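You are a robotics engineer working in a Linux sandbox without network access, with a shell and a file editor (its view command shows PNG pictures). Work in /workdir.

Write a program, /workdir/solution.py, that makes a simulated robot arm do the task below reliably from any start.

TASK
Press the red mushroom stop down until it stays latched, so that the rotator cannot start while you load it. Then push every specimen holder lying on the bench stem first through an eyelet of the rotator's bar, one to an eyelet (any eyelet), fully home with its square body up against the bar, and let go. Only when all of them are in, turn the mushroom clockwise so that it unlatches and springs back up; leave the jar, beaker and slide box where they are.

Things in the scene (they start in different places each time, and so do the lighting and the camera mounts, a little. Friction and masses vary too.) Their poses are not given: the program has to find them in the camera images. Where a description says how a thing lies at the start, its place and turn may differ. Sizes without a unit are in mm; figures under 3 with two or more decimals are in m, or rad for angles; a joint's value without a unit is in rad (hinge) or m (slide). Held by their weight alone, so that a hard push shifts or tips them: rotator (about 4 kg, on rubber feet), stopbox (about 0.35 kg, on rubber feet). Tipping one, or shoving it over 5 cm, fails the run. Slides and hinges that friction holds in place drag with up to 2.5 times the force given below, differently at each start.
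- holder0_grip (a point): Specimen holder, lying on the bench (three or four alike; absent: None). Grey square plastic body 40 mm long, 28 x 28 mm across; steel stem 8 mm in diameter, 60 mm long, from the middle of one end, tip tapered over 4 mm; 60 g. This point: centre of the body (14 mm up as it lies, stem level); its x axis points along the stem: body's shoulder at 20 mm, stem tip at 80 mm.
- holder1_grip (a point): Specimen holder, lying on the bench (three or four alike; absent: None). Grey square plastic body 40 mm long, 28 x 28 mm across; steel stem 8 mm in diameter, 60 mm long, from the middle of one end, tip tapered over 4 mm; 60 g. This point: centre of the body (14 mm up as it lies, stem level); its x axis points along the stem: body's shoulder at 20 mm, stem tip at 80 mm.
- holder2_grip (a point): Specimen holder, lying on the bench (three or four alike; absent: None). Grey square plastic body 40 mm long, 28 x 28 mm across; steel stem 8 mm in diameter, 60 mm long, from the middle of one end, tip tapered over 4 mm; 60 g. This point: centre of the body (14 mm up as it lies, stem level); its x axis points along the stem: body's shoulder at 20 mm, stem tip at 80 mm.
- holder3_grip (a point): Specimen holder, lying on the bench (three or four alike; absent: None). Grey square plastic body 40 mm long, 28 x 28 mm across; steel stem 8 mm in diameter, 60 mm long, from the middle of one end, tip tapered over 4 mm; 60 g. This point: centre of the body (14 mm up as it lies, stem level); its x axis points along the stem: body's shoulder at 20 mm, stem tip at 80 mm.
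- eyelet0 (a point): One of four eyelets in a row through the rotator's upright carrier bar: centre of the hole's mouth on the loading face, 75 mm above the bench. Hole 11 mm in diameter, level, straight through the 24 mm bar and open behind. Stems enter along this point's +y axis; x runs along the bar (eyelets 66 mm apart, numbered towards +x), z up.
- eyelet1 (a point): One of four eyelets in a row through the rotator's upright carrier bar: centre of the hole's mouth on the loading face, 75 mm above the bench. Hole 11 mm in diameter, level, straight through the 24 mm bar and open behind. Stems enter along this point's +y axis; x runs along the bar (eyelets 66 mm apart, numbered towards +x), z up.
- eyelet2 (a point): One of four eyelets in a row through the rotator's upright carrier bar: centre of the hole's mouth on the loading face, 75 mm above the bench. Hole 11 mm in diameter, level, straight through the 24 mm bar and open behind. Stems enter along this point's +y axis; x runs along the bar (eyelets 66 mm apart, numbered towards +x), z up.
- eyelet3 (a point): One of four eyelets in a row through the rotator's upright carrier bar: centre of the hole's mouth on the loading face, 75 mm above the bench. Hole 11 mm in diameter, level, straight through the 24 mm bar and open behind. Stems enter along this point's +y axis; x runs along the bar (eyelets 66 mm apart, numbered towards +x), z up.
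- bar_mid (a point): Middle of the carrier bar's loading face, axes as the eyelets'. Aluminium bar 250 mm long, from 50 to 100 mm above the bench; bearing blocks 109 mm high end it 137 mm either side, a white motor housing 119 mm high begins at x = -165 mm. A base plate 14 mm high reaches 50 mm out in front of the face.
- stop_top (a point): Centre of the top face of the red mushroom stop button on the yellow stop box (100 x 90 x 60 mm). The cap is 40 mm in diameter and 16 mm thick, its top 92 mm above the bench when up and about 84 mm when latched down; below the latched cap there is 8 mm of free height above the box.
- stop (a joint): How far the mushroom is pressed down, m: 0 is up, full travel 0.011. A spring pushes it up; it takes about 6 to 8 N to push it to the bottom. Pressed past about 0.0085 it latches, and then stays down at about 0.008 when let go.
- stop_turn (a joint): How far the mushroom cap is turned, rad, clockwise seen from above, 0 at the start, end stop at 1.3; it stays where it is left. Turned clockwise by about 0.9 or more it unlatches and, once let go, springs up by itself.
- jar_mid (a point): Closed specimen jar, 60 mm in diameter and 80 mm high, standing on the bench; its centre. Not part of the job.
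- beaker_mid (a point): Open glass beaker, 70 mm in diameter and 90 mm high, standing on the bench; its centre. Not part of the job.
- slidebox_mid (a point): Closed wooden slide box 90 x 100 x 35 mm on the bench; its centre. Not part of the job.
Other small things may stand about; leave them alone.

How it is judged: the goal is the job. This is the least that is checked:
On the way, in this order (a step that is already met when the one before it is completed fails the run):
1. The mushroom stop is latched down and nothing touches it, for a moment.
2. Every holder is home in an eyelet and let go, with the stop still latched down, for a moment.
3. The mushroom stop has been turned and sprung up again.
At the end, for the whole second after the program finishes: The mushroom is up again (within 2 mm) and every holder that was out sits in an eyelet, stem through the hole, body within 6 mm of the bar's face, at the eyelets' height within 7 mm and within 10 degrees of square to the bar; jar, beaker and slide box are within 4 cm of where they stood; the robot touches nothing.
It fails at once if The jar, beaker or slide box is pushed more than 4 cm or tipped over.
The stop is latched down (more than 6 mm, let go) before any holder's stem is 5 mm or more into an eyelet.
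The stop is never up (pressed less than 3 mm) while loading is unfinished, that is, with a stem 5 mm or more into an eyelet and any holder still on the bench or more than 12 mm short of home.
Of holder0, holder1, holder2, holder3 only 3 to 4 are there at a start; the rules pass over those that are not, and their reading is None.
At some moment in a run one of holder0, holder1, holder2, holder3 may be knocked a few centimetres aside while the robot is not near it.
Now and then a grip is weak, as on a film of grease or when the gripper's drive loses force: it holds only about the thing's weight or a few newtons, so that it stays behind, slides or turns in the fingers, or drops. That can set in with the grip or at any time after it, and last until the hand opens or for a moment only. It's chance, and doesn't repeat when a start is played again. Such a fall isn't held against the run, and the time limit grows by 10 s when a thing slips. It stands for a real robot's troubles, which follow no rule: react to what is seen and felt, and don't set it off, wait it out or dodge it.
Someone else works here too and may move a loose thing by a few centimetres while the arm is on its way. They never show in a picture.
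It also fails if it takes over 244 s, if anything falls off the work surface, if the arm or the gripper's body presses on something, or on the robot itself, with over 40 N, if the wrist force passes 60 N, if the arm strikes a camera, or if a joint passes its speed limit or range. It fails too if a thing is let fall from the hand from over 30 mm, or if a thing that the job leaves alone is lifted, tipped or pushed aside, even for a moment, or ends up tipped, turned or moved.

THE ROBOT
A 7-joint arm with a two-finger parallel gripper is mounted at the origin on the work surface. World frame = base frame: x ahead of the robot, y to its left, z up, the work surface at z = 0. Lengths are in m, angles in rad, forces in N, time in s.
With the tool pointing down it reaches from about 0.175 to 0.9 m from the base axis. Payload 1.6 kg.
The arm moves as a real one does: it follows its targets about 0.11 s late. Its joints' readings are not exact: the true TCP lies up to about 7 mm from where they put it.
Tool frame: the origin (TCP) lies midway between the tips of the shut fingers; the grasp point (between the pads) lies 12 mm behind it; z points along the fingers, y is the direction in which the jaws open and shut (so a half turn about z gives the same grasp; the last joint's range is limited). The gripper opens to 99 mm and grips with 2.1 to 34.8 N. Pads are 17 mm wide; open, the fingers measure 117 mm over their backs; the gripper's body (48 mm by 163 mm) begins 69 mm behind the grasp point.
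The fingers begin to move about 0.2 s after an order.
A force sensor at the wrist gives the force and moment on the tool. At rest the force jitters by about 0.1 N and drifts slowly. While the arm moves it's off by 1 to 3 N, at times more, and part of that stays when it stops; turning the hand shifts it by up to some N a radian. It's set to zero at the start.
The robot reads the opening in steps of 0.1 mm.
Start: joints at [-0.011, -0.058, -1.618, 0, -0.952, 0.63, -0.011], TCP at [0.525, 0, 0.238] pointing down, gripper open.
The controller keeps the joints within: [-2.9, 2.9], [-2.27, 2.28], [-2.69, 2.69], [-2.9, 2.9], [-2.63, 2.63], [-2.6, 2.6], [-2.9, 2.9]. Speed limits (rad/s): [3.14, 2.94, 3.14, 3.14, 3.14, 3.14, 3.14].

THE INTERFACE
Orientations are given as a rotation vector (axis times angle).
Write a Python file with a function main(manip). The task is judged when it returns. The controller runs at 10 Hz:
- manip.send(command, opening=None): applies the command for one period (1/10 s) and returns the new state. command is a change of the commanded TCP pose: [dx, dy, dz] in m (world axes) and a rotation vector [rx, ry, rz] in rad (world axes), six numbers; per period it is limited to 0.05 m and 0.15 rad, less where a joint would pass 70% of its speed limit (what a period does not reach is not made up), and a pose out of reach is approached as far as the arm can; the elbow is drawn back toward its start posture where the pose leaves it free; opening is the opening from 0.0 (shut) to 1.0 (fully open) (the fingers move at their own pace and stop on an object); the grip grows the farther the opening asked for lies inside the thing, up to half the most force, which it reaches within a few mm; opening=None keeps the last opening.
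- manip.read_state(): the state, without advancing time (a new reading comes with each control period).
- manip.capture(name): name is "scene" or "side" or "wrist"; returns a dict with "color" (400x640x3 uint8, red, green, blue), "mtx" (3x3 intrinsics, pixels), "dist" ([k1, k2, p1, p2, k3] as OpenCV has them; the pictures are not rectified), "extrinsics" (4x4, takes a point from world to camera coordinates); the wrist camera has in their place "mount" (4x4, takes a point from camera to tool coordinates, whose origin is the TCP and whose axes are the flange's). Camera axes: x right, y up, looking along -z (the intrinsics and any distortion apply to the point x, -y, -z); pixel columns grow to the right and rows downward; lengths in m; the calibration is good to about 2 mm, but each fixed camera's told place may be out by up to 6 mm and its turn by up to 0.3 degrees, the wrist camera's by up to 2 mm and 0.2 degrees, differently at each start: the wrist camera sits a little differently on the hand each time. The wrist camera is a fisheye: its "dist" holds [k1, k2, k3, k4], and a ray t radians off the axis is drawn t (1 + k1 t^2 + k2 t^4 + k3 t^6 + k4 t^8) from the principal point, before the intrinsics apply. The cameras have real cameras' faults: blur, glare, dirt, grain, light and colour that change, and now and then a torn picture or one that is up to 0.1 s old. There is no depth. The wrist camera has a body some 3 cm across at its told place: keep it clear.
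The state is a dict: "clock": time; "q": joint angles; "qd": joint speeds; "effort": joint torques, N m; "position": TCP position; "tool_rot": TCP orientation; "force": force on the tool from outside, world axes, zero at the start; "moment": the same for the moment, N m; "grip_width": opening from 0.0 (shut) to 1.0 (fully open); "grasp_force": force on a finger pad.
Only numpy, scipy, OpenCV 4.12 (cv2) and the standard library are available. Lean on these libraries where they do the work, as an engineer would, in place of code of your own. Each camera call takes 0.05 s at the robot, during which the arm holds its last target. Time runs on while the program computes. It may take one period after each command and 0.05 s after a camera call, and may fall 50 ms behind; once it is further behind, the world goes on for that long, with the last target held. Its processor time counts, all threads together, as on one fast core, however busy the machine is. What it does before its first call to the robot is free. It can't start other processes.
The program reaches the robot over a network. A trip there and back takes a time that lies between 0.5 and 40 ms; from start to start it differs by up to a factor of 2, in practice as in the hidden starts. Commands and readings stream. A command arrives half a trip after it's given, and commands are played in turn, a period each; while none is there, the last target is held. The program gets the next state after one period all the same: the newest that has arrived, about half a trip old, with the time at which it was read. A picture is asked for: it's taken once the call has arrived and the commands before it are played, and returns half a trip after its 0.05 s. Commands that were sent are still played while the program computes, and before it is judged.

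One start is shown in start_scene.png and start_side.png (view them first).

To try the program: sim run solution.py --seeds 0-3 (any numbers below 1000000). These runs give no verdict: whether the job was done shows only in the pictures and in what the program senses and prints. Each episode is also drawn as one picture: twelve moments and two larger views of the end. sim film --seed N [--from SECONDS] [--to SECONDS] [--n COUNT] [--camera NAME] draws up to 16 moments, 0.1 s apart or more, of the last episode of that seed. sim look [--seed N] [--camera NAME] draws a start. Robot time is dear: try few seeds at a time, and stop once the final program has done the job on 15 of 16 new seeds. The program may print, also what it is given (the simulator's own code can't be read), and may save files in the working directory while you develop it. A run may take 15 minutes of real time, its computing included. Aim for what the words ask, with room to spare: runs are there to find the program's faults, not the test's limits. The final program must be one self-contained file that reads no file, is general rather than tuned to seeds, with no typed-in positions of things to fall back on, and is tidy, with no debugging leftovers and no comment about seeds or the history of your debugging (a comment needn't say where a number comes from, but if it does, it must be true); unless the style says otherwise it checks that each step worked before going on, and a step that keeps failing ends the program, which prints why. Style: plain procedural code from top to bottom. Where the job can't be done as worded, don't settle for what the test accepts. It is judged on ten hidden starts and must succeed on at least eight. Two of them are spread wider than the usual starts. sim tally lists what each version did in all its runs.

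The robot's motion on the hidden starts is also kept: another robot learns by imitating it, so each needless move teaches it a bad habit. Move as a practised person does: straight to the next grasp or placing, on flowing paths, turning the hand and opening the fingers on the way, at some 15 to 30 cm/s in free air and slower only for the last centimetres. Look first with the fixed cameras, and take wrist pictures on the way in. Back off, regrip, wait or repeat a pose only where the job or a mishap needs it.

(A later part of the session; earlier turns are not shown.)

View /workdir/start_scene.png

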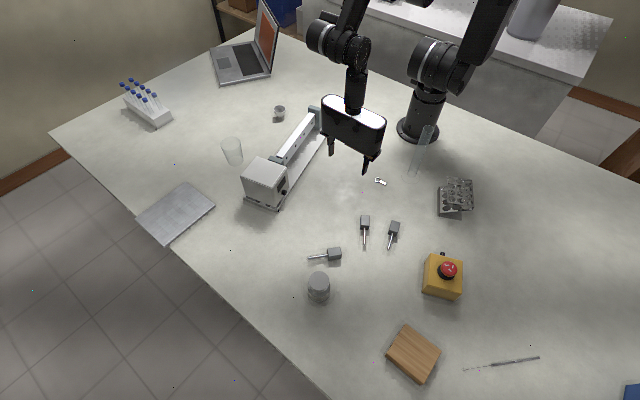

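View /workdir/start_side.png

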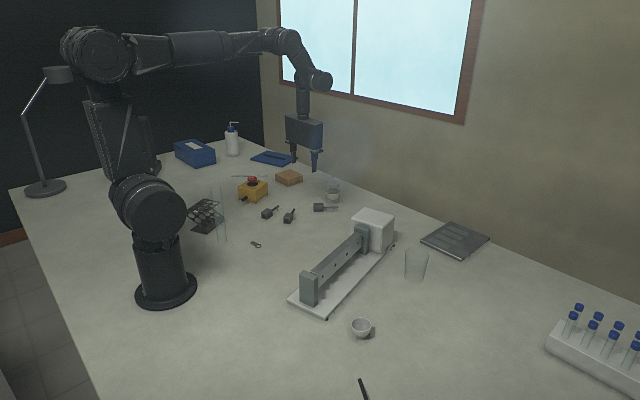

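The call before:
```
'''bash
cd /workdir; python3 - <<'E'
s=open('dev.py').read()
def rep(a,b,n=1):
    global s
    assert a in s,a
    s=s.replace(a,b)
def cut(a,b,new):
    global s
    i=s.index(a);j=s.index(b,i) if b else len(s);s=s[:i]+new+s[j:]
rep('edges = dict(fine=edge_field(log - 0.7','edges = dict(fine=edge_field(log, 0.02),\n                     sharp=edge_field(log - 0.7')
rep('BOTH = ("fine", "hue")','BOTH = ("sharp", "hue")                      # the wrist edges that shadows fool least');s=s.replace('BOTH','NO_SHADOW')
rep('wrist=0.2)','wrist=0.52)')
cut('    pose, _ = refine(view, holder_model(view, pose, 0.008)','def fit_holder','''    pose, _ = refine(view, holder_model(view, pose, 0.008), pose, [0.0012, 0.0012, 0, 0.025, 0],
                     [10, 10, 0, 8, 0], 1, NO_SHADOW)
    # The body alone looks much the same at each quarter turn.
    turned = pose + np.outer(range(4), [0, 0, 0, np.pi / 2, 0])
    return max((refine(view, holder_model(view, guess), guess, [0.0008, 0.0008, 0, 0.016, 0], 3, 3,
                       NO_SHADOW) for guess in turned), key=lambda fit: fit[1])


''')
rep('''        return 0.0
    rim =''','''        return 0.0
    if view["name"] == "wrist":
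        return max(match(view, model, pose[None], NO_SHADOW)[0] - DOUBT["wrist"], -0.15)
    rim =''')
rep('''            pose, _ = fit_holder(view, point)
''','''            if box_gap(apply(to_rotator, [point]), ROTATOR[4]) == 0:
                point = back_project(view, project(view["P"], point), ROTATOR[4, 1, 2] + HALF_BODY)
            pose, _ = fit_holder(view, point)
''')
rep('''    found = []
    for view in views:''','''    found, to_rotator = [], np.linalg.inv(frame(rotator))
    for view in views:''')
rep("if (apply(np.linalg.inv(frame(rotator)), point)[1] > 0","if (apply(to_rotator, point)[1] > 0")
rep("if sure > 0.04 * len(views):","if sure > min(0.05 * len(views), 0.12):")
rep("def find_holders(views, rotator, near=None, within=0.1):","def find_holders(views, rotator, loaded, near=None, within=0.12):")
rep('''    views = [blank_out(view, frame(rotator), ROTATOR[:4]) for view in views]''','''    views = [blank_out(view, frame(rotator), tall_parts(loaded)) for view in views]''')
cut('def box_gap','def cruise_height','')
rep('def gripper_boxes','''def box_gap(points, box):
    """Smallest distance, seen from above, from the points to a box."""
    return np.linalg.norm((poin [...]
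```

```text
seed 1: ran (58.77 s, 0.82 s of it while the program computed)
  peaks (forces smoothed over 0.04 s; joint_speed as a share of its limit): {'wrist_N': 17.02, 'joint_speed': 0.46}; upsets: ['holder2 knocked at 44.9 s']
  printed:
    0.00 bar [-0.8 -1.6  2.8 12.   0. ] 0.3062 0.4249 0.1326 #2
    0.00 start [ 0.428 -0.243  0.    -2.904  0.   ] 4 #2
    2.45 cap [0.6   0.308 0.092] 0.004057 0.01984 #3
    2.70 cap [0.599 0.309 0.092] 0.000779 0.01932 #4
    4.66 press 0.09152 0.081 16.03 0.08569 0.1113 #4
    4.66 next [ 0.517 -0.111  0.014  0.174  0.   ] 2 0 4 #4
    6.96 holder 5 [-6.  -2.9  0.  80.8  0. ] 0.8041 #5
    7.31 holder 2 [-0.192  0.688  0.     6.4    0.   ] 0.8918 #6
    8.96 held 0 [-1.5   1.4  -2.24  0.   -6.  ] 0.7242 0.02788 17.37 #7
    11.21 held 0 [ -1.5   1.2  -1.6   0.  -56. ] 0.6661 0.02788 17.37 #8
    11.21 bar [ 1.6  -1.36 -0.7  -6.2   0.  ] 0.1501 0.5954 0.1859 #8
    12.06 held 0 [ -1.8   0.   -2.    0.  -50. ] 0.634 0.02788 17.37 #9
    13.21 depth 0.05913 #9
    13.61 bar [ 1.2 -0.2  0.7 -3.2  0. ] 0.1827 0.5189 0.2344 #10
    13.61 seated [ 0.    -2.4   -0.288  0.     0.   ] 0.48 #10
    13.61 next [0.695 0.129 0.014 4.607 0.   ] 0 0 3 #12
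    16.23 holder 5 [-6.  -6.7  0.   3.8  0. ] 0.8615 #13
    16.58 holder 2 [ 0.288 -0.608  0.    -5.76   0.   ] 0.9012 #14
    18.23 held 0 [-1.1  0.  -1.2  0.   9. ] 0.7506 0.02788 17.37 #15
    20.38 held 0 [ -1.4  -0.1  -0.8   0.  -50. ] 0.7348 0.02788 17.37 #16
    20.38 bar [-0.4  1.8 -2.8  6.8  0. ] 0.148 0.3589 0.1479 #16
    21.33 held 0 [ -0.7   0.    0.    0.  -65. ] 0.6765 0.02788 17.37 #17
    22.38 depth 0.05914 #17
    22.78 bar [  0.4  -1.2   0.7 -10.    0. ] 0.2237 0.4173 0.2356 #18
    22.78 seated [  0.   -2.4  -0.3 -15.    0. ] 0.4753 #18
    22.78 next [0.549 0.205 0.014 4.656 0.   ] 1 0 2 #20
    25.18 holder 5 [ -4.5  -5.    0.  -30.8   0. ] 0.8537 #21
    25.54 holder 2 [-0.48   0.592  0.     0.     0.   ] 0.8766 #22
    27.19 held 0 [  0.   0.  -3.   0. -35.] 0.6593 0.02788 17.37 #23
    29.44 held 0 [ -0.2   0.   -1.4   0.  -75. ] 0.6975 0.02788 17.37 #24
    29.44 bar [-1.6 -1.4 -1.4 -8.8  0. ] 0.128 0.4197 0.2397 #24
    30.29 held 0 [  0.   -0.1  -1.    0.  -75. ] 0.6265 0.02788 17.4 #25
    31.44 depth 0.05932 #25
    31.84 bar [ 2.4  -0.24  0.    4.    0.  ] 0.201 0.4676 0.3069 #26
    31.84 seated [ -0.5  -2.   -0.2 -15.    0. ] 0.4887 #26
    31.84 next [0.443 0.149 0.014 2.518 0.   ] 3 3.142 1 #28
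    34.09 holder 5 [-8.9 -4.9  0.  48.8  0. ] 0.8534 #29
    34.44 holder 2 [0.688 1.2   0.    0.    0.   ] 0.854 #30
    36.10 held 3.142 [ 1.5 -0.1 -3.   0.  59. ] 0.6589 0.02788 17.32 #31
    39.15 held 3.142 [ 2.  -0.5 -3.   0.  59. ] 0.5266 0.02788 17.32 #32
    40.00 held 3.142 [   5.    -0.7    2.     0.  -341. ] 0.5755 0.02788 17.3 #33
    40.00 held 3.142 [   4.9   -0.7    2.2    0.  -350. ] 0.5783 0.02788 17.3 #34
    40.20 depth 0.008888 #34
    40.80 held 3.142 [ 2.  -0.4 -3.   0.  59. ] 0.5593 0.02788 17.39 #35
    41.65 held 3.142 [ 1.7 -0.3 -3.   0.  56. ] 0.5232 0.02788 17.38 #36
    42.90 depth 0.05983 #36
    43.30 bar [-0.8 -1.2  2.8 -0.2  0. ] 0.08708 0.2511 0.1431 #37
    43.30 seated [ -2.  -17.2  -2.1  15.    0. ] 0.2107 #37
    43.45 bar [ 1.6  -1.56  2.8  -0.2   0.  ] 0.08875 0.2306 0.1337 #38
    43.45 seated [  1.5   2.    0.2 -15.    0. ] 0.3392 #38
    46.41 cap [0.599 0.307 0.084] 0.001595 0.02065 #39
    47.71 cap grip 0.0392 [ 0.789  1.066 -1.519] #40
    49.01 turned 0.0392 [ 1.014  0.307 -1.178] #40
    49.41 sprung (array([0.599, 0.308, 0.084]), np.float64(0.020711561061020206)) (array([0.597, 0.307, 0.084]), np.float64(0.020173818860650755)) #41
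    49.56 sprung (array([0.599, 0.308, 0.084]), np.float64(0.020711561061020206)) (array([0.597, 0.307, 0.084]), np.float64(0.020149629631766797)) #42
    49.71 sprung (array([0.599, 0.308, 0.084]), np.float64(0.020711561061020206)) (array([0.597, 0.307, 0.084]), np.float64(0.02016430587250938)) #43
    50.26 cap [0.598 0.308 0.084] 0.001476 0.02021 #44
    51.51 cap grip 0.0392 [ 0.039 -0.215 -0.492] #44
    52.81 turned 0.0392 [-0.008 -0.276 -1.83 ] #44
    53.21 sprung (array([0.599, 0.308, 0.084]), np.float64(0.020711561061020206)) (array([0.598, 0.307, 0.084]), np.float64(0.020396848426707605)) #45
    53.36 sprung (array([0.599, 0.308, 0.084]), np.float64(0.020711561061020206)) (array([0.598, 0.307, 0.084]), np.float64(0.02031706801668346)) #46
    53.51 sprung (array([0.599, 0.308, 0.084]), np.float64(0.020711561061020206)) (array([0.598, 0.307, 0.084]), np.float64(0.020288323957125237)) #47
    54.07 cap [0.598 0.307 0.084] 0.000971 0.02028 #48
    55.32 cap grip 0.0392 [-0.644  0.123 -0.549] #48
    56.62 turned 0.0392 [-0.49   0.199 -1.607] #48
    57.02 sprung (array([0.599, 0.308, 0.084]), np.float64(0.020711561061020206)) (array([0.597, 0.305, 0.084]), np.float64(0.020388009303375317)) #49
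    57.17 sprung (array([0.599, 0.308, 0.084]), np.float64(0.020711561061020206)) (array([0.597, 0.305, 0.084]), np.float64(0.0204235409433036)) #50
    57.32 sprung (array([0.599, 0.308, 0.084]), np.float64(0.020711561061020206)) (array([0.597, 0.305, 0.084]), np.float64(0.02040646310730428)) #51
    Stopped: the stop does not spring up
    REC 376209
seed 2: ran (61.24 s, 1.19 s of it while the program computed)
  peaks (forces smoothed over 0.04 s; joint_speed as a share of its limit): {'wrist_N': 20.41, 'joint_speed': 0.43}; upsets: ['stopbox was moved 19 mm at 2.3 s', 'holder3 knocked at 54.4 s']
  printed:
    0.00 bar [ 4.  11.   0.7  3.2  0. ] 0.167 0.7916 0.2409 #2
    0.00 start [ 0.532 -0.234  0.     2.983  0.   ] 4 #2
    2.77 cap [0.43  0.363 0.092] 0.02438 0.02008 #3
    3.33 cap [0.43  0.363 0.092] 0.0008384 0.01945 #4
    5.28 press 0.09142 0.08093 18.67 0.08582 0.1652 #4
    5.28 next [0.412 0.255 0.014 0.062 0.   ] 3 0 4 #4
    6.28 holder 5 [0.3 1.6 0.  9.6 0. ] 0.5375 #5
    6.63 holder 2 [-0.7  1.8  0.  12.2  0. ] 0.645 #6
    8.28 held 0 [-1.2  0.  -2.   0.  19. ] 0.61 0.02788 17.37 #7
    11.13 held 0 [ -2.   -0.2  -3.    0.  -59. ] 0.6288 0.02788 17.37 #8
    11.13 bar [ 0.   -3.24 -2.1  -4.    0.  ] 0.1007 0.3078 0.1043 #8
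    12.03 held 0 [ -2.   -0.2  -2.4   0.  -50. ] 0.6078 0.02788 17.37 #9
    13.08 depth 0.05914 #9
    13.48 bar [ 1.6 -1.  -0.7  8.8  0. ] 0.1514 0.2571 0.1314 #10
    13.48 seated [ -0.5  -2.4  -0.3 -15.    0. ] 0.3922 #10
    13.48 next [0.496 0.029 0.014 0.698 0.   ] 1 3.142 3 #12
    15.29 holder 5 [-6.  -6.7  0.  -5.8  0. ] 0.529 #13
    15.64 holder 2 [ -7.   -6.9   0.  -12.2   0. ] 0.6494 #14
    15.99 holder 0 [-0.2  0.3  0.  16.   0. ] 0.5472 #15
    17.75 held 3.142 [ 0.2  0.1 -3.   0.  84. ] 0.5469 0.02788 17.4 #16
    21.60 held 3.142 [  0.8  -0.1  -3.    0.  109. ] 0.4719 0.02788 17.4 #17
    22.35 depth 0.001987 #17
    22.85 held 3.142 [  0.8  -0.1  -3.    0.  109. ] 0.4723 0.02788 17.4 #18
    23.70 held 3.142 [  -2.8    0.1   -2.4    0.  -294. ] 0.4728 0.02788 17.4 #19
    23.70 held 3.142 [  -2.8    0.1   -2.4    0.  -294. ] 0.4714 0.02788 17.4 #20
    23.91 depth 0.00668 #20
    Trying again: the holder slipped at the eyelet or would not go in
    27.61 next [0.421 0.09  0.014 0.333 0.   ] 2 0 3 #23
    29.52 holder 5 [-6.6 -4.5  0.   0.   0. ] 0.5854 #24
    29.87 holder 2 [ 1.2   -2.688  0.     5.76   0.   ] 0.634 #25
    31.52 held 0 [ -0.9   0.   -1.4   0.  -44. ] 0.5668 0.02788 17.38 #26
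    34.17 held 0 [ -1.5   0.1  -2.6   0.  -50. ] 0.6198 0.02788 17.38 #27
    34.17 bar [ 2.  -0.8  2.1  8.2  0. ] 0.07945 0.4559 0.1652 #27
    35.02 held 0 [ -1.5   0.   -2.6   0.  -50. ] 0.5902 0.02788 17.38 #28
    36.27 depth 0.05928 #28
    36.67 bar [-0.4   0.36  0.   -3.    0.  ] 0.1478 0.3972 0.2175 #29
    36.67 seated [ 0.    -0.8   -0.096  0.     0.   ] 0.3733 #29
    36.67 next [0.557 0.138 0.014 5.567 0.   ] 1 0 2 #31
    38.92 holder 5 [ -0.3  -7.5   0.  100.    0. ] 0.5912 #32
    39.27 holder 2 [  0.2   0.9   0.  -18.6   0. ] 0.7048 #33
    40.92 held 0 [-1.   -0.08 -1.4   0.    0.  ] 0.7285 0.02788 17.38 #34
    43.08 held 0 [ -1.2  -0.1  -1.    0.  -40. ] 0.4532 0.02788 17.38 #35
    43.08 bar [-2.   1.  -2.8 -2.   0. ] 0.1011 0.4997 0.1901 #35
    44.02 held 0 [ -1.2   0.1  -3.    0.  -74. ] 0.49 0.02788 17.38 #36
    45.17 depth 0.05911 #36
    45.58 bar [ 1.6  -0.64 -0.7  -0.2   0.  ] 0.1288 0.487 0.2839 #37
    45.58 seated [ -1.   -4.   -0.5 -15.    0. ] 0.3886 #37
    45.73 bar [ 1.6 -0.8 -0.7 -3.2  0. ] 0.1323 0.4792 0.2625 #38
    45.73 seated [ -1.   -2.4  -0.3 -15.    0. ] 0.3818 #38
    45.73 next [ 0.597 -0.049  0.014  4.562  0.   ] 0 0 1 #40
    47.08 holder 5 [ -3.9  -9.4   0.  -15.4   0. ] 0.751 #41
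    47.43 holder 2 [-1.488 -3.6    0.     5.76   0.   ] 0.6357 #42
    49.08 held 0 [ -5.1  -0.2  -2.    0.  -69. ] 0.6676 0.02788 17.39 #43
    50.43 held 0 [ -6.   0.  -3.   0. -50.] 0.6415 0.02788 17.39 #44
    50.43 bar [ 0.4   0.36 -2.8   2.    0.  ] 0.1001 0.2716 0.141 #44
    51.48 held 0 [ -6.   -0.2  -3.    0.  -50. ] 0.6264 0.02788 17.39 #45
    52.54 depth 0.05844 #45
    52.94 bar [  0.4  -1.4   0.  -11.8   0. ] 0.141 0.256 0.1604 #46
    52.94 seated [ 0.5   -1.2   -0.144  0.     0.   ] 0.3722 #46
    56.19 cap [0.43  0.364 0.084] 0.0002981 0.01992 #47
    57.49 cap grip 0.0392 [-0.094 -0.122  0.214] #48
    58.79 turned 0.0392 [-0.705  0.915  0.005] #48
    59.19 sprung (array([0.429, 0.364, 0.084]), np.float64(0.01915391286650217)) (array([0.431, 0.365, 0.084]), np.float64(0.02013164929642161)) #49
    Done: all holders are loaded and the stop is released.
    REC f8cc2b
seed 3: ran (47.65 s, 3.67 s of it while the program computed)
  peaks (forces smoothed over 0.04 s; joint_speed as a share of its limit): {'wrist_N': 22.71, 'joint_speed': 0.37}; upsets: ['stopbox was moved 25 mm at 2.6 s', 'holder3 knocked at 29.9 s']
  printed:
    0.00 bar [ 5.5  4.   0.  23.   0. ] 0.1345 0.03353 0.007292 #2
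    0.00 start [ 0.45  -0.315  0.    -3.071  0.   ] 3 #2
    3.50 cap [0.341 0.358 0.092] 0.02928 0.01937 #3
    4.06 cap [0.341 0.359 0.092] 0.001007 0.01934 #4
    6.01 press 0.09137 0.08087 21.03 0.08586 0.2375 #4
    6.01 next [0.504 0.153 0.014 0.798 0.   ] 1 0 3 #4
    7.71 holder 5 [-3.28 -2.08  0.    5.76  0.  ] 0.9134 #5
    8.06 holder 2 [ 0.3 -0.3  0.  21.2  0. ] 0.9238 #6
    9.71 held 0 [ -0.3   0.2   0.4   0.  -50. ] 0.5028 0.02788 17.37 #7
    12.76 held 0 [-0.2   0.28 -1.76  0.    0.  ] 0.7032 0.02788 17.37 #8
    12.76 bar [ 0.4 -2.  -0.7 -3.2  0. ] 0.1321 0.5244 0.1655 #8
    13.61 held 0 [-0.8  0.  -2.6  0.  16. ] 0.6741 0.02788 17.36 #9
    14.76 depth 0.05932 #9
    15.16 bar [ 0.4 -0.4  0.7 -2.2  0. ] 0.1988 0.6312 0.3407 #10
    15.16 seated [ 0.5   -2.4   -0.288  0.     0.   ] 0.4705 #10
    15.16 next [ 0.452 -0.1    0.014 -0.399  0.   ] 2 0 2 #12
    17.02 holder 5 [ -2.9  -1.7   0.  -64.8   0. ] 0.9044 #13
    17.37 holder 2 [ 0.032 -0.8    0.     5.76   0.   ] 0.9431 #14
    19.02 held 0 [ -1.   -0.1  -0.8   0.  -44. ] 0.6769 0.02788 17.38 #15
    20.77 held 0 [-1.  -0.2 -1.   0.   0. ] 0.7779 0.02788 17.38 #16
    20.77 bar [ 0.  -0.8  2.8 -3.8  0. ] 0.1035 0.5106 0.2295 #16
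    21.62 held 0 [-1.5 -0.1 -2.   0.  15. ] 0.7248 0.02788 17.38 #17
    22.88 depth 0.05977 #17
    23.27 bar [ 0.8  0.   0.  -2.   0. ] 0.1638 0.4365 0.2559 #18
    23.27 seated [ 0.    -2.4   -0.288  0.     0.   ] 0.4726 #18
    23.27 next [0.576 0.09  0.014 3.356 0.   ] 0 3.142 1 #20
    26.02 holder 5 [-4.288 -4.192  0.    -3.84   0.   ] 0.7771 #21
    26.38 holder 2 [ 0.6 -0.5  0.  -9.6  0. ] 0.7919 #22
    28.02 held 3.142 [  1.5   0.2  -2.6   0.  -34. ] 0.5834 0.02788 17.35 #23
    30.57 held 3.142 [ 2.  -0.3 -3.   0.  59. ] 0.6349 0.02788 17.35 #24
    31.43 held 3.142 [ 2.  -0.3 -3.   0.  59. ] 0.6372 0.02788 17.35 #25
    32.58 depth 0.05983 #25
    32.98 bar [-4.4  0.4 -1.4 14.2  0. ] 0.1259 0.2143 0.11 #26
    32.98 seated [-1.  -3.6 -0.4 45.   0. ] 0.1698 #26
    33.13 bar [-4.4 -0.2  1.4  8.8  0. ] 0.1269 0.2163 0.1009 #27
    33.13 seated [-1.  -3.2 -0.4 45.   0. ] 0.1673 #27
    Trying again: the holder is not in its eyelet
    34.18 next [ 0.548 -0.284  0.014  4.776  0.   ] 0 3.142 1 #30
    34.87 holder 5 [ 10.8  13.3   0.  -13.4   0. ] 0.3442 #31
    35.23 holder 2 [10.8 14.   0.  15.4  0. ] 0.3558 #32
    35.53 holder 0 [10.4 13.8  0.  22.4  0. ] 0.4151 #33
    35.53 holder 0 [13.4 13.4  0.  18.   0. ] 0.3826 #34
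    35.53 holder 0 [15.2 13.6  0.   2.6  0. ] 0.3601 #35
    Trying again: a holder is not where it was seen
    36.86 next [ 0.548 -0.284  0.014  4.776  0.   ] 0 3.142 1 #38
    37.51 holder 5 [  0.6 -10.    0.   -6.4   0. ] 0.3425 #39
    37.86 holder 2 [10.6 14.   0.  16.   0. ] 0.3658 #40
    38.17 holder 0 [10.9 13.6  0.  10.2  0. ] 0.3925 #41
    38.17 holder 0 [11.  13.6  0.  21.2  0. ] 0.4054 #42
    38.17 holder 0 [14.9 13.3  0.   8.4  0. ] 0.3771 #43
    Trying again: a holder is not where it was seen
    39.42 next [ 0.548 -0.284  0.014  4.776  0.   ] 0 3.142 1 #46
    40.06 holder 5 [  1.2 -10.6   0.   16.    0. ] 0.3068 #47
    40.41 holder 2 [10.9 14.   0.  12.2  0. ] 0.3645 #48
    40.72 holder 0 [10.8 13.6  0.  14.8  0. ] 0.3921 #49
    40.72 holder 0 [11.4 12.8  0.  50.   0. ] 0.3945 #50
    40.72 holder 0 [13.6 13.1  0.  28.2  0. ] 0.3727 #51
    Trying again: a holder is not where it was seen
    42.02 next [ 0.548 -0.284  0.014  4.776  0.   ] 0 3.142 1 #54
    42.69 holder 5 [  1.2 -10.6   0.   34.6   0. ] 0.3162 #55
    43.04 holder 2 [10.8 14.   0.   9.   0. ] 0.3667 #56
    43.35 holder 0 [11.  13.6  0.  14.8  0. ] 0.3958 #57
    43.35 holder 0 [13.4 13.1  0.  21.8  0. ] 0.3911 #58
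    43.35 holder 0 [13.6 13.1  0.  23.8  0. ] 0.3729 #59
    Trying again: a holder is not where it was seen
    44.68 next [ 0.548 -0.284  0.014  4.776  0.   ] 0 3.142 1 #62
    45.33 holder 5 [  1.2 -10.2   0.   46.2   0. ] 0.3091 #63
    45.68 holder 2 [10.5 13.7  0.  14.8  0. ] 0.3627 #64
    45.99 holder 0 [10.8 14.1  0.  19.2  0. ] 0.3956 #65
    45.99 holder 0 [11.7 12.8  0.  55.8  0. ] 0.3853 #66
    45.99 holder 0 [14.6 13.3  0.   8.4  0. ] 0.3667 #67
    Stopped: a holder is not where it was seen
    REC 27c230
seed 4: stopped at 154.43 s: the program stopped with an error, or used up its computing time (154.43 s, 3.52 s of it while the program computed)
  peaks (forces smoothed over 0.04 s; joint_speed as a share of its limit): {'wrist_N': 17.78, 'joint_speed': 0.42}
  printed:
    0.00 bar [-6.8 -1.2  1.4  8.   0. ] 0.2068 0.8553 0.1611 #2
    0.00 start [ 0.568 -0.216  0.     2.986  0.   ] 3 #2
    3.08 cap [0.446 0.477 0.092] 0.008478 0.01947 #3
    3.42 cap [0.446 0.478 0.092] 0.0003509 0.01902 #4
    5.38 press 0.0915 0.08099 16.83 0.08571 0.714 #4
    5.38 next [0.564 0.247 0.014 0.693 0.   ] 3 0 3 #4
    7.08 holder 5 [10.8 -6.6  0.  81.4  0. ] 0.6583 #5
    7.42 holder 2 [ -4.8   5.    0.  -10.2   0. ] 0.6745 #6
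    9.08 held 0 [-1.   0.4 -3.   0.  19. ] 0.7485 0.02788 17.37 #7
    12.23 held 0 [-1.   0.2 -3.   0.  34. ] 0.5954 0.02788 17.37 #8
    12.23 bar [ 3.2   0.76  1.4  -5.8   0.  ] 0.1346 0.3514 0.09833 #8
    13.16 held 0 [  -2.5    0.    -3.     0.  -365. ] 0.7041 0.02788 17.37 #9
    13.16 held 0 [  -1.5    0.    -0.6    0.  -350. ] 0.6314 0.02788 17.37 #10
    13.36 depth 0.006502 #10
    13.96 held 0 [  1.8   0.4   1.4   0.  210. ] 0.5907 0.02788 17.37 #11
    13.96 held 0 [  1.8   0.5   1.2   0.  210. ] 0.5913 0.02788 17.37 #12
    Trying again: the holder slipped at the eyelet or would not go in
    17.57 next [ 0.534 -0.026  0.014  4.568  0.   ] 2 0 3 #15
    18.34 holder 5 [  1.5  -4.1   0.  -31.4   0. ] 0.9546 #16
    18.70 holder 2 [-0.8  0.3  0.  10.2  0. ] 0.9608 #17
    20.35 held 0 [-1.48  0.08 -2.96  0.    0.  ] 0.6517 0.02788 17.38 #18
    21.50 held 0 [-1.8  0.  -3.   0.  16. ] 0.6231 0.02788 17.38 #19
    21.50 bar [-0.8  0.4 -0.7  3.   0. ] 0.1456 0.5755 0.1668 #19
    22.45 held 0 [  -3.2    0.    -3.     0.  -356. ] 0.6648 0.02788 17.38 #20
    22.45 held 0 [  -2.1    0.    -1.2    0.  -335. ] 0.6327 0.02788 17.38 #21
    22.66 depth 0.008927 #21
    23.26 held 0 [-1.7  0.  -3.   0.  10. ] 0.622 0.02788 17.38 #22
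    23.26 bar [ 0.    0.04 -1.4  -0.2   0.  ] 0.1488 0.5691 0.1622 #22
    24.11 held 0 [  -2.2   -0.2   -1.     0.  -340. ] 0.6267 0.02788 17.39 #23
    24.11 held 0 [  -3.2   -0.1   -3.     0.  -350. ] 0.6615 0.02788 17.39 #24
    24.31 depth 0.00704 #24
    24.91 held 0 [-1.8  0.1 -3.   0.  25. ] 0.6212 0.02788 17.39 #25
    24.91 bar [ 0.4  0.2 -2.1  1.2  0. ] 0.1565 0.562 0.1469 #25
    25.67 depth 0.0007391 #25
    26.17 held 0 [-1.8  0.  -3.   0.  25. ] 0.6214 0.02788 17.39 #26
    26.17 bar [ 0.   -0.36 -0.7   1.8   0.  ] 0.1462 0.5533 0.1485 #26
    27.02 held 0 [  -2.3   -0.3   -1.2    0.  -335. ] 0.6363 0.02788 17.39 #27
    27.02 held 0 [  -3.2   -0.2   -3.     0.  -356. ] 0.6685 0.02788 17.39 #28
    27.22 depth 0.007256 #28
    27.82 held 0 [-1.7  0.  -3.   0.  25. ] 0.6239 0.02788 17.39 #29
    27.82 bar [ 0.    0.44 -2.8  -3.2   0.  ] 0.1462 0.5601 0.1525 #29
    28.57 depth 0.0004526 #29
    Trying again: the holder slipped at the eyelet or would not go in
    32.27 next [ 0.559 -0.03   0.014  4.562  0.   ] 2 0 3 #32
    33.01 holder 5 [  0.6  -3.7   0.  -25.    0. ] 0.956 #33
    33.36 holder 2 [-0.8  0.6  0.  12.2  0. ] 0.9623 #34
    35.02 held 0 [  1.   0.   1.   0. 300.] 0.6842 0.02788 8.77 #35
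    35.02 held 0 [  1.    0.1   1.    0.  300. ] 0.6875 0.02788 8.77 #36
    Trying again: the holder slipped on the way
    38.42 next [ 0.555 -0.029  0.014  4.582  0.   ] 2 0 3 #39
    39.13 holder 5 [  2.2  -3.9   0.  -46.2   0. ] 0.9472 #40
    39.48 holder 2 [-0.8  0.3  0.  12.2  0. ] 0.9562 #41
    41.13 held 0 [ -1.    0.1  -2.6   0.  -41. ] 0.633 0.02788 17.36 #42
    42.28 held 0 [ -1.3   0.   -3.    0.  -34. ] 0.6069 0.02788 17.36 #43
    42.28 bar [-0.4 -0.2 -1.4  0.   0. ] 0.1438 0.575 0.1534 #43
    43.14 held 0 [  -2.8   -0.1   -3.     0.  -374. ] 0.7049 0.02788 17.36 #44
    43.14 held 0 [  -1.7   -0.1   -1.     0.  -374. ] 0.6441 0.02788 17.36 #45
    43.34 depth 0.006557 #45
    43.94 held 0 [ -1.3   0.1  -3.    0.  -34. ] 0.6111 0.02788 17.36 #46
    43.94 bar [ 0.4 -0.  -2.1  2.   0. ] 0.147 0.5695 0.1664 #46
    44.79 held 0 [  -1.5   -0.3   -0.6    0.  -350. ] 0.626 0.02788 17.39 #47
    44.79 held 0 [  -2.7   -0.2   -3.     0.  -356. ] 0.658 0.02788 17.39 #48
    45.00 depth 0.00694 #48
    45.60 held 0 [ -1.5  -0.1  -3.    0.  -25. ] 0.6164 0.02788 17.39 #49
    45.60 bar [ 0.  -0.2  0.  -0.2  0. ] 0.154 0.5622 0.1537 #49
    46.45 held 0 [  -1.8   -0.2   -1.4    0.  -359. ] 0.6528 0.02788 17.42 #50
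    46.45 held 0 [  -2.6   -0.1   -3.     0.  -374. ] 0.6662 0.02788 17.42 #51
    46.65 depth 0.007661 #51
    47.25 held 0 [ -1.5   0.   -3.    0.  -25. ] 0.612 0.02788 17.39 #52
    47.25 bar [ 0.    0.16 -2.1   1.    0.  ] 0.146 0.5707 0.1622 #52
    48.00 depth 0.0005179 #52
    48.50 held 0 [ -1.5   0.   -3.    0.  -25. ] 0.6144 0.02788 17.39 #53
    48.50 bar [ 0.    0.16 -2.8  -0.8   0.  ] 0.1474 0.5564 0.1647 #53
    49.26 depth 0.0001953 #53
    Trying again: the holder slipped at the eyelet or would not go in
    52.96 next [ 0.561 -0.03   0.014  4.554  0.   ] 2 0 3 #56
    53.66 holder 5 [ 0.   -3.92  0.   -6.4   0.  ] 0.955 #57
    54.02 holder 2 [0.   0.32 0.   0.   0.  ] 0.9615 #58
    55.67 held 0 [-1.   0.  -2.6  0.   1. ] 0.6213 0.02788 17.36 #59
    56.82 held 0 [-1.3  0.  -2.6  0.  16. ] 0.6104 0.02788 17.36 #60
    56.82 bar [-0.4  -0.24 -0.7  -1.8   0.  ] 0.1474 0.5697 0.1579 #60
    57.67 held 0 [  -2.8   -0.2   -3.     0.  -374. ] 0.7101 0.02788 17.36 #61
    57.67 held 0 [  -1.7   -0.2   -0.6    0.  -374. ] 0.6489 0.02788 17.36 #62
    57.88 depth 0.006505 #62
    58.48 held 0 [-1.3  0.  -2.6  0.  16. ] 0.611 0.02788 17.36 #63
    58.48 bar [ 0.   0.2 -2.1  0.   0. ] 0.1465 0.571 0.1531 #63
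    59.33 held 0 [  -1.7   -0.3   -0.4    0.  -341. ] 0.6156 0.02788 17.39 #64
    59.33 held 0 [  -2.6   -0.2   -2.6    0.  -350. ] 0.6567 0.02788 17.39 #65
    59.52 depth 0.006853 #65
    60.12 held 0 [-1.3  0.  -2.6  0.  16. ] 0.6064 0.02788 17.39 #66
    60.12 bar [ 0.4  -0.24  0.    0.2   0.  ] 0.1569 0.5596 0.1537 #66
    60.88 depth 0.001271 #66
    61.38 held 0 [-1.3  0.  -2.6  0.  16. ] 0.6024 0.02788 17.39 #67
    61.38 bar [ 0.    0.16 -2.1   1.    0.  ] 0.1475 0.5698 0.159 #67
    62.23 held 0 [  -3.    -0.3   -3.     0.  -374. ] 0.7081 0.02788 17.38 #68
    62.23 held 0 [-1.2 -0.2 -2.4  0.  19. ] 0.6686 0.02788 17.38 #69
    63.43 depth 0.05953 #69
    63.83 bar [ 0.4  -0.36 -2.1   5.8   0.  ] 0.1762 0.3785 0.2099 #70
    63.83 seated [  0.5  -2.4  -0.3 -15.    0. ] 0.4465 #70
    63.83 next [0.585 0.038 0.014 1.715 0.   ] 1 3.142 2 #72
    65.49 holder 5 [ 1.9 -5.9  0.  75.   0. ] 0.8441 #73
    65.84 holder 2 [ 0.688  0.     0.    -3.84   0.   ] 0.9318 #74
    67.49 held 3.142 [ 1.48  0.28 -2.96  0.    0.  ] 0.6997 0.02788 17.39 #75
    70.54 held 3.142 [   8.    -0.9   -3.     0.  -359. ] 0.5758 0.02788 17.39 #76
    70.54 held 3.142 [   7.8   -0.9   -3.     0.  -350. ] 0.5763 0.02788 17.39 #77
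    Trying again: the holder slipped at the eyelet or would not go in
    74.05 next [ 0.625 -0.046  0.014  4.562  0.   ] 1 3.142 2 #80
    74.78 holder 5 [  1.9   0.6   0.  -25.    0. ] 0.8602 #81
    75.13 holder 2 [-0.6  0.   0.  12.2  0. ] 0.8169 #82
    76.78 held 3.142 [  0.5   0.3  -3.    0.  -25. ] 0.6994 0.02788 17.38 #83
    77.93 held 3.142 [  0.1   0.5   0.8   0.  -59. ] 0.5682 0.02788 17.38 #84
    78.78 held 3.142 [ -0.8   0.6   2.    0.  -35. ] 0.6535 0.02788 17.38 #85
    79.84 depth 0.05717 #85
    80.24 bar [-0.4 -2.6 -2.8  6.2  0. ] 0.1598 0.3497 0.2068 #86
    80.24 seated [  0.    2.    0.2 -45.    0. ] 0.2881 #86
    80.24 next [0.563 0.17  0.014 0.497 0.   ] 3 0 1 #88
    82.49 holder 5 [ 4.1 -1.9  0.  50.   0. ] 0.7113 #89
    82.84 holder 2 [-0.2  0.   0.  -9.6  0. ] 0.7958 #90
    84.50 held 0 [-0.5  0.1 -3.   0.  34. ] 0.7232 0.02788 17.36 #91
    87.35 held 0 [ -0.8   0.   -3.    0.  -34. ] 0.6141 0.02788 17.36 #92
    87.35 bar [-0.4 -0.2 -0.7 -4.   0. ] 0.1304 0.3001 0.1253 #92
    88.20 held 0 [  -1.3   -0.2   -1.2    0.  -374. ] 0.5968 0.02788 17.36 #93
    88.20 held 0 [  -1.5   -0.2   -2.     0.  -374. ] 0.6572 0.02788 17.36 #94
    88.41 depth 0.006994 #94
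    89.01 held 0 [ -0.8   0.   -3.    0.  -34. ] 0.6125 0.02788 17.36 #95
    89.01 bar [-0.4  0.4 -2.1 -2.   0. ] 0.1247 0.2966 0.1348 #95
    89.86 held 0 [  -0.8   -0.2   -0.     0.  -365. ] 0.6221 0.02788 17.36 #96
    89.86 held 0 [  -2.    -0.1   -2.6    0.  -365. ] 0.6633 0.02788 17.36 #97
    90.06 depth 0.007035 #97
    Trying again: the holder slipped at the eyelet or would not go in
    93.86 next [ 0.536 -0.027  0.014  4.558  0.   ] 3 0 1 #100
    94.52 holder 5 [  0.6  -4.1   0.  -19.2   0. ] 0.9504 #101
    94.87 holder 2 [-0.48   0.432  0.     3.84   0.   ] 0.9515 #102
    96.52 held 0 [-1.48  0.12 -2.96  0.    0.  ] 0.6341 0.02788 17.36 #103
    97.78 held 0 [-1.8  0.  -3.   0.  16. ] 0.6194 0.02788 17.36 #104
    97.78 bar [ 0.4  -0.36 -0.7   1.8   0.  ] 0.1214 0.3039 0.133 #104
    98.62 held 0 [  -3.2   -0.1   -3.     0.  -374. ] 0.7152 0.02788 17.36 #105Traceback (most recent call last):
      File "/workdir/run_dev.py", line 1057, in main
        _pk.dump((_log,_pics,_tr),open(f'd/r_{h}.pkl','wb'));print('REC',h)
        ~~~~~~~~^^^^^^^^^^^^^^^^^^^^^^^^^^^^^^^^^^^^^^^^^^^^
    OSError: [Errno 27] File too large
    
    98.62 held 0 [  -2.7   -0.5   -1.8    0.  -341. ] 0.6614 0.02788 17.36 #106
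    98.83 depth 0.006454 #106
    99.42 held 0 [-1.8  0.  -3.   0.  16. ] 0.6194 0.02788 17.36 #107
    99.42 bar [ 0.8  0.   0.  -2.   0. ] 0.1342 0.2946 0.1365 #107
    100.28 held 0 [  -2.3   -0.5   -1.4    0.  -334. ] 0.6326 0.02788 17.39 #108
    100.28 held 0 [  -3.2   -0.4   -3.     0.  -356. ] 0.6656 0.02788 17.39 #109
    100.48 depth 0.007245 #109
    101.08 held 0 [  -3.3   -0.2   -3.     0.  -374. ] 0.616 0.02788 17.39 #110
    101.08 held 0 [  -3.5   -0.2   -2.6    0.  -374. ] 0.6162 0.02788 17.39 #111
    Trying again: the holder slipped at the eyelet or would not go in
    104.58 next [ 0.536 -0.028  0.014  4.552  0.   ] 3 0 1 #114
    105.31 holder 5 [  0.3  -4.4   0.  -18.6   0. ] 0.9109 #115
    105.66 holder 2 [0.   1.68 0.   0.   0.  ] 0.9446 #116
    107.31 held 0 [ -0.8   0.1  -2.6   0.  -50. ] 0.655 0.02788 17.35 #117
    108.57 held 0 [ -1.2   0.   -2.6   0.  -31. ] 0.6106 0.02788 17.35 #118
    108.57 bar [-0.8 -0.4  2.8 -0.8  0. ] 0.1198 0.2962 0.1326 #118
    109.42 held 0 [  -2.5   -0.1   -2.6    0.  -374. ] 0.6988 0.02788 17.35 #119
    109.42 held 0 [  -1.3   -0.2   -0.     0.  -374. ] 0.636 0.02788 17.35 #120
    109.62 depth 0.006857 #120
    110.22 held 0 [ -1.2   0.   -2.6   0.  -31. ] 0.6109 0.02788 17.35 #121
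    110.22 bar [ 0.   -0.04  2.8   1.2   0.  ] 0.121 0.3041 0.1383 #121
    111.07 held 0 [  -2.6   -0.4   -3.     0.  -374. ] 0.7036 0.02788 17.39 #122
    111.07 held 0 [  -2.2   -0.5   -1.6    0.  -356. ] 0.6585 0.02788 17.39 #123
    111.28 depth 0.007149 #123
    111.88 held 0 [-1.2  0.  -3.   0.  25. ] 0.6253 0.02788 17.39 #124
    111.88 bar [ 0.    0.64 -2.1   1.8   0.  ] 0.1325 0.3046 0.1403 #124
    112.72 held 0 [  -1.3   -0.2   -0.4    0.  -350. ] 0.6262 0.02788 17.42 #125
    112.72 held 0 [  -2.    -0.2   -2.     0.  -365. ] 0.6546 0.02788 17.42 #126
    112.92 depth 0.006773 #126
    113.53 held 0 [-1.2  0.  -3.   0.  25. ] 0.6245 0.02788 17.39 #127
    113.53 bar [ 0.  -0.4  2.8 -7.   0. ] 0.1144 0.2786 0.133 #127
    114.28 depth 0.001586 #127
    114.78 held 0 [-1.2  0.  -3.   0.  25. ] 0.6226 0.02788 17.39 #128
    114.78 bar [ 0.4 -0.4  2.8  6.8  0. ] 0.1278 0.2856 0.1442 #128
    115.53 depth 0.001149 #128
    Trying again: the holder slipped at the eyelet or would not go in
    119.33 next [ 0.536 -0.027  0.014  4.538  0.   ] 3 0 1 #131
    120.03 holder 5 [  0.2  -3.9   0.  -15.4   0. ] 0.9541 #132
    120.38 holder 2 [0.    0.912 0.    0.    0.   ] 0.9406 #133
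    122.03 held 0 [ -0.8   0.1  -2.6   0.  -50. ] 0.6415 0.02788 17.35 #134
    123.28 held 0 [-0.8  0.  -2.6  0.  10. ] 0.6104 0.02788 17.35 #135
    123.28 bar [-0.4  0.2  2.8 -1.8  0. ] 0.1168 0.2929 0.1353 #135
    124.12 held 0 [  -2.1    0.    -2.6    0.  -374. ] 0.7003 0.02788 17.34 #136
    124.12 held 0 [  -1.    -0.1   -0.4    0.  -365. ] 0.6337 0.02788 17.34 #137
    124.33 depth 0.006646 #137
    124.93 held 0 [-1.   0.2 -3.   0.  15. ] 0.6112 0.02788 17.35 #138
    124.93 bar [ 0.4  -0.04  2.8   1.2   0.  ] 0.1221 0.3039 0.1399 #138
    125.78 held 0 [  -2.7   -0.6   -3.     0.  -365. ] 0.7098 0.02788 17.38 #139
    125.78 held 0 [  -2.    -0.6   -2.     0.  -350. ] 0.6477 0.02788 17.38 #140
    125.99 depth 0.006901 #140
    126.59 held 0 [ -1.2  -0.2  -3.    0.  -25. ] 0.6274 0.02788 17.38 #141
    126.59 bar [-0.4  -0.04  2.1   1.2   0.  ] 0.1351 0.2964 0.1432 #141
    127.44 held 0 [  -2.7   -0.4   -3.     0.  -374. ] 0.7036 0.02788 17.41 #142
    127.44 held 0 [  -1.7   -0.2   -1.4    0.  -374. ] 0.6565 0.02788 17.41 #143
    127.64 depth 0.007082 #143
    128.24 held 0 [ -1.2   0.   -3.    0.  -25. ] 0.6239 0.02788 17.38 #144
    128.24 bar [ 0.   -0.04  2.8  -1.8   0.  ] 0.1177 0.2916 0.1324 #144
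    128.99 depth 0.001279 #144
    129.49 held 0 [ -1.2  -0.1  -3.    0.  -25. ] 0.6214 0.02788 17.38 #145
    129.49 bar [ 0.4  0.4 -0.7  3.   0. ] 0.1301 0.296 0.1389 #145
    130.25 depth 0.000464 #145
    Trying again: the holder slipped at the eyelet or would not go in
    134.05 next [ 0.534 -0.026  0.014  4.568  0.   ] 3 0 1 #148
    134.68 holder 5 [  1.2  -4.4   0.  -34.6   0. ] 0.9502 #149
    135.03 holder 2 [-0.3  1.2  0.  15.4  0. ] 0.8474 #150
    136.69 held 0 [ -0.6   0.   -2.2   0.  -35. ] 0.654 0.02788 17.38 #151
    137.94 held 0 [ -1.   -0.1  -3.    0.  -35. ] 0.6208 0.02788 17.38 #152
    137.94 bar [-0.4 -0.4  2.8 -2.   0. ] 0.1205 0.2993 0.1314 #152
    138.79 held 0 [  -2.2    0.    -3.     0.  -374. ] 0.702 0.02788 17.39 #153
    138.79 held 0 [  -1.2   -0.1   -0.6    0.  -374. ] 0.6431 0.02788 17.39 #154
    139.00 depth 0.006904 #154
    139.60 held 0 [ -1.   0.  -3.   0. -44.] 0.6218 0.02788 17.38 #155
    139.60 bar [0.   0.36 0.   1.2  0.  ] 0.1197 0.2957 0.134 #155
    140.45 held 0 [  -0.7   -0.2    0.6    0.  -365. ] 0.6284 0.02788 17.39 #156
    140.45 held 0 [  -1.8   -0.1   -1.6    0.  -365. ] 0.6611 0.02788 17.39 #157
    140.65 depth 0.006898 #157
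    141.25 held 0 [ -1.   0.  -3.   0. -26.] 0.6285 0.02788 17.39 #158
    141.25 bar [-0.8  0.   0.7 -2.   0. ] 0.1282 0.2897 0.1392 #158
    142.10 held 0 [  -1.    -0.2   -0.4    0.  -365. ] 0.6265 0.02788 17.41 #159
    142.10 held 0 [  -2.3    0.    -2.6    0.  -374. ] 0.6602 0.02788 17.41 #160
    142.31 depth 0.007504 #160
    142.91 held 0 [ -1.   0.  -3.   0. -26.] 0.6273 0.02788 17.39 #161
    142.91 bar [1.2 0.  0.  1.  0. ] 0.114 0.3065 0.1338 #161
    143.81 held 0 [  -2.3   -0.2   -3.     0.  -374. ] 0.7009 0.02788 17.41 #162
    143.81 held 0 [  -1.7   -0.2   -1.4    0.  -365. ] 0.6505 0.02788 17.41 #163
    144.01 depth 0.006767 #163
    144.61 held 0 [ -1.   -0.1  -3.    0.  -26. ] 0.6252 0.02788 17.4 #164
    144.61 bar [-0.4  -0.36  1.4   2.8   0.  ] 0.1383 0.2937 0.1434 #164
    145.37 depth 0.0007737 #164
    Trying again: the holder slipped at the eyelet or would not go in
    149.17 next [ 0.533 -0.026  0.014  4.554  0.   ] 3 0 1 #167
    150.12 holder 5 [  0.9  -4.4   0.  -19.2   0. ] 0.9446 #168
    150.48 holder 2 [-2.2 -3.1  0.  21.2  0. ] 0.7745 #169
    152.13 held 0 [ -0.4   1.    2.6   0.  300. ] 0.6342 0.02788 17.36 #170
    152.13 held 0 [ -0.4   1.    2.6   0.  300. ] 0.6377 0.02788 17.36 #171
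    Stopped: the holder slipped on the way
seed 1 drawn, picture: /workdir/pics/film_61_1.png
seed 2 drawn, picture: /workdir/pics/film_61_2.png
seed 3 drawn, picture: /workdir/pics/film_61_3.png
seed 4 drawn, picture: /workdir/pics/film_61_4.png
4 run
mv: cannot stat 'd/r_.pkl': No such file or directory

real	12m47.558s
user	0m0.049s
sys	0m0.059s
```

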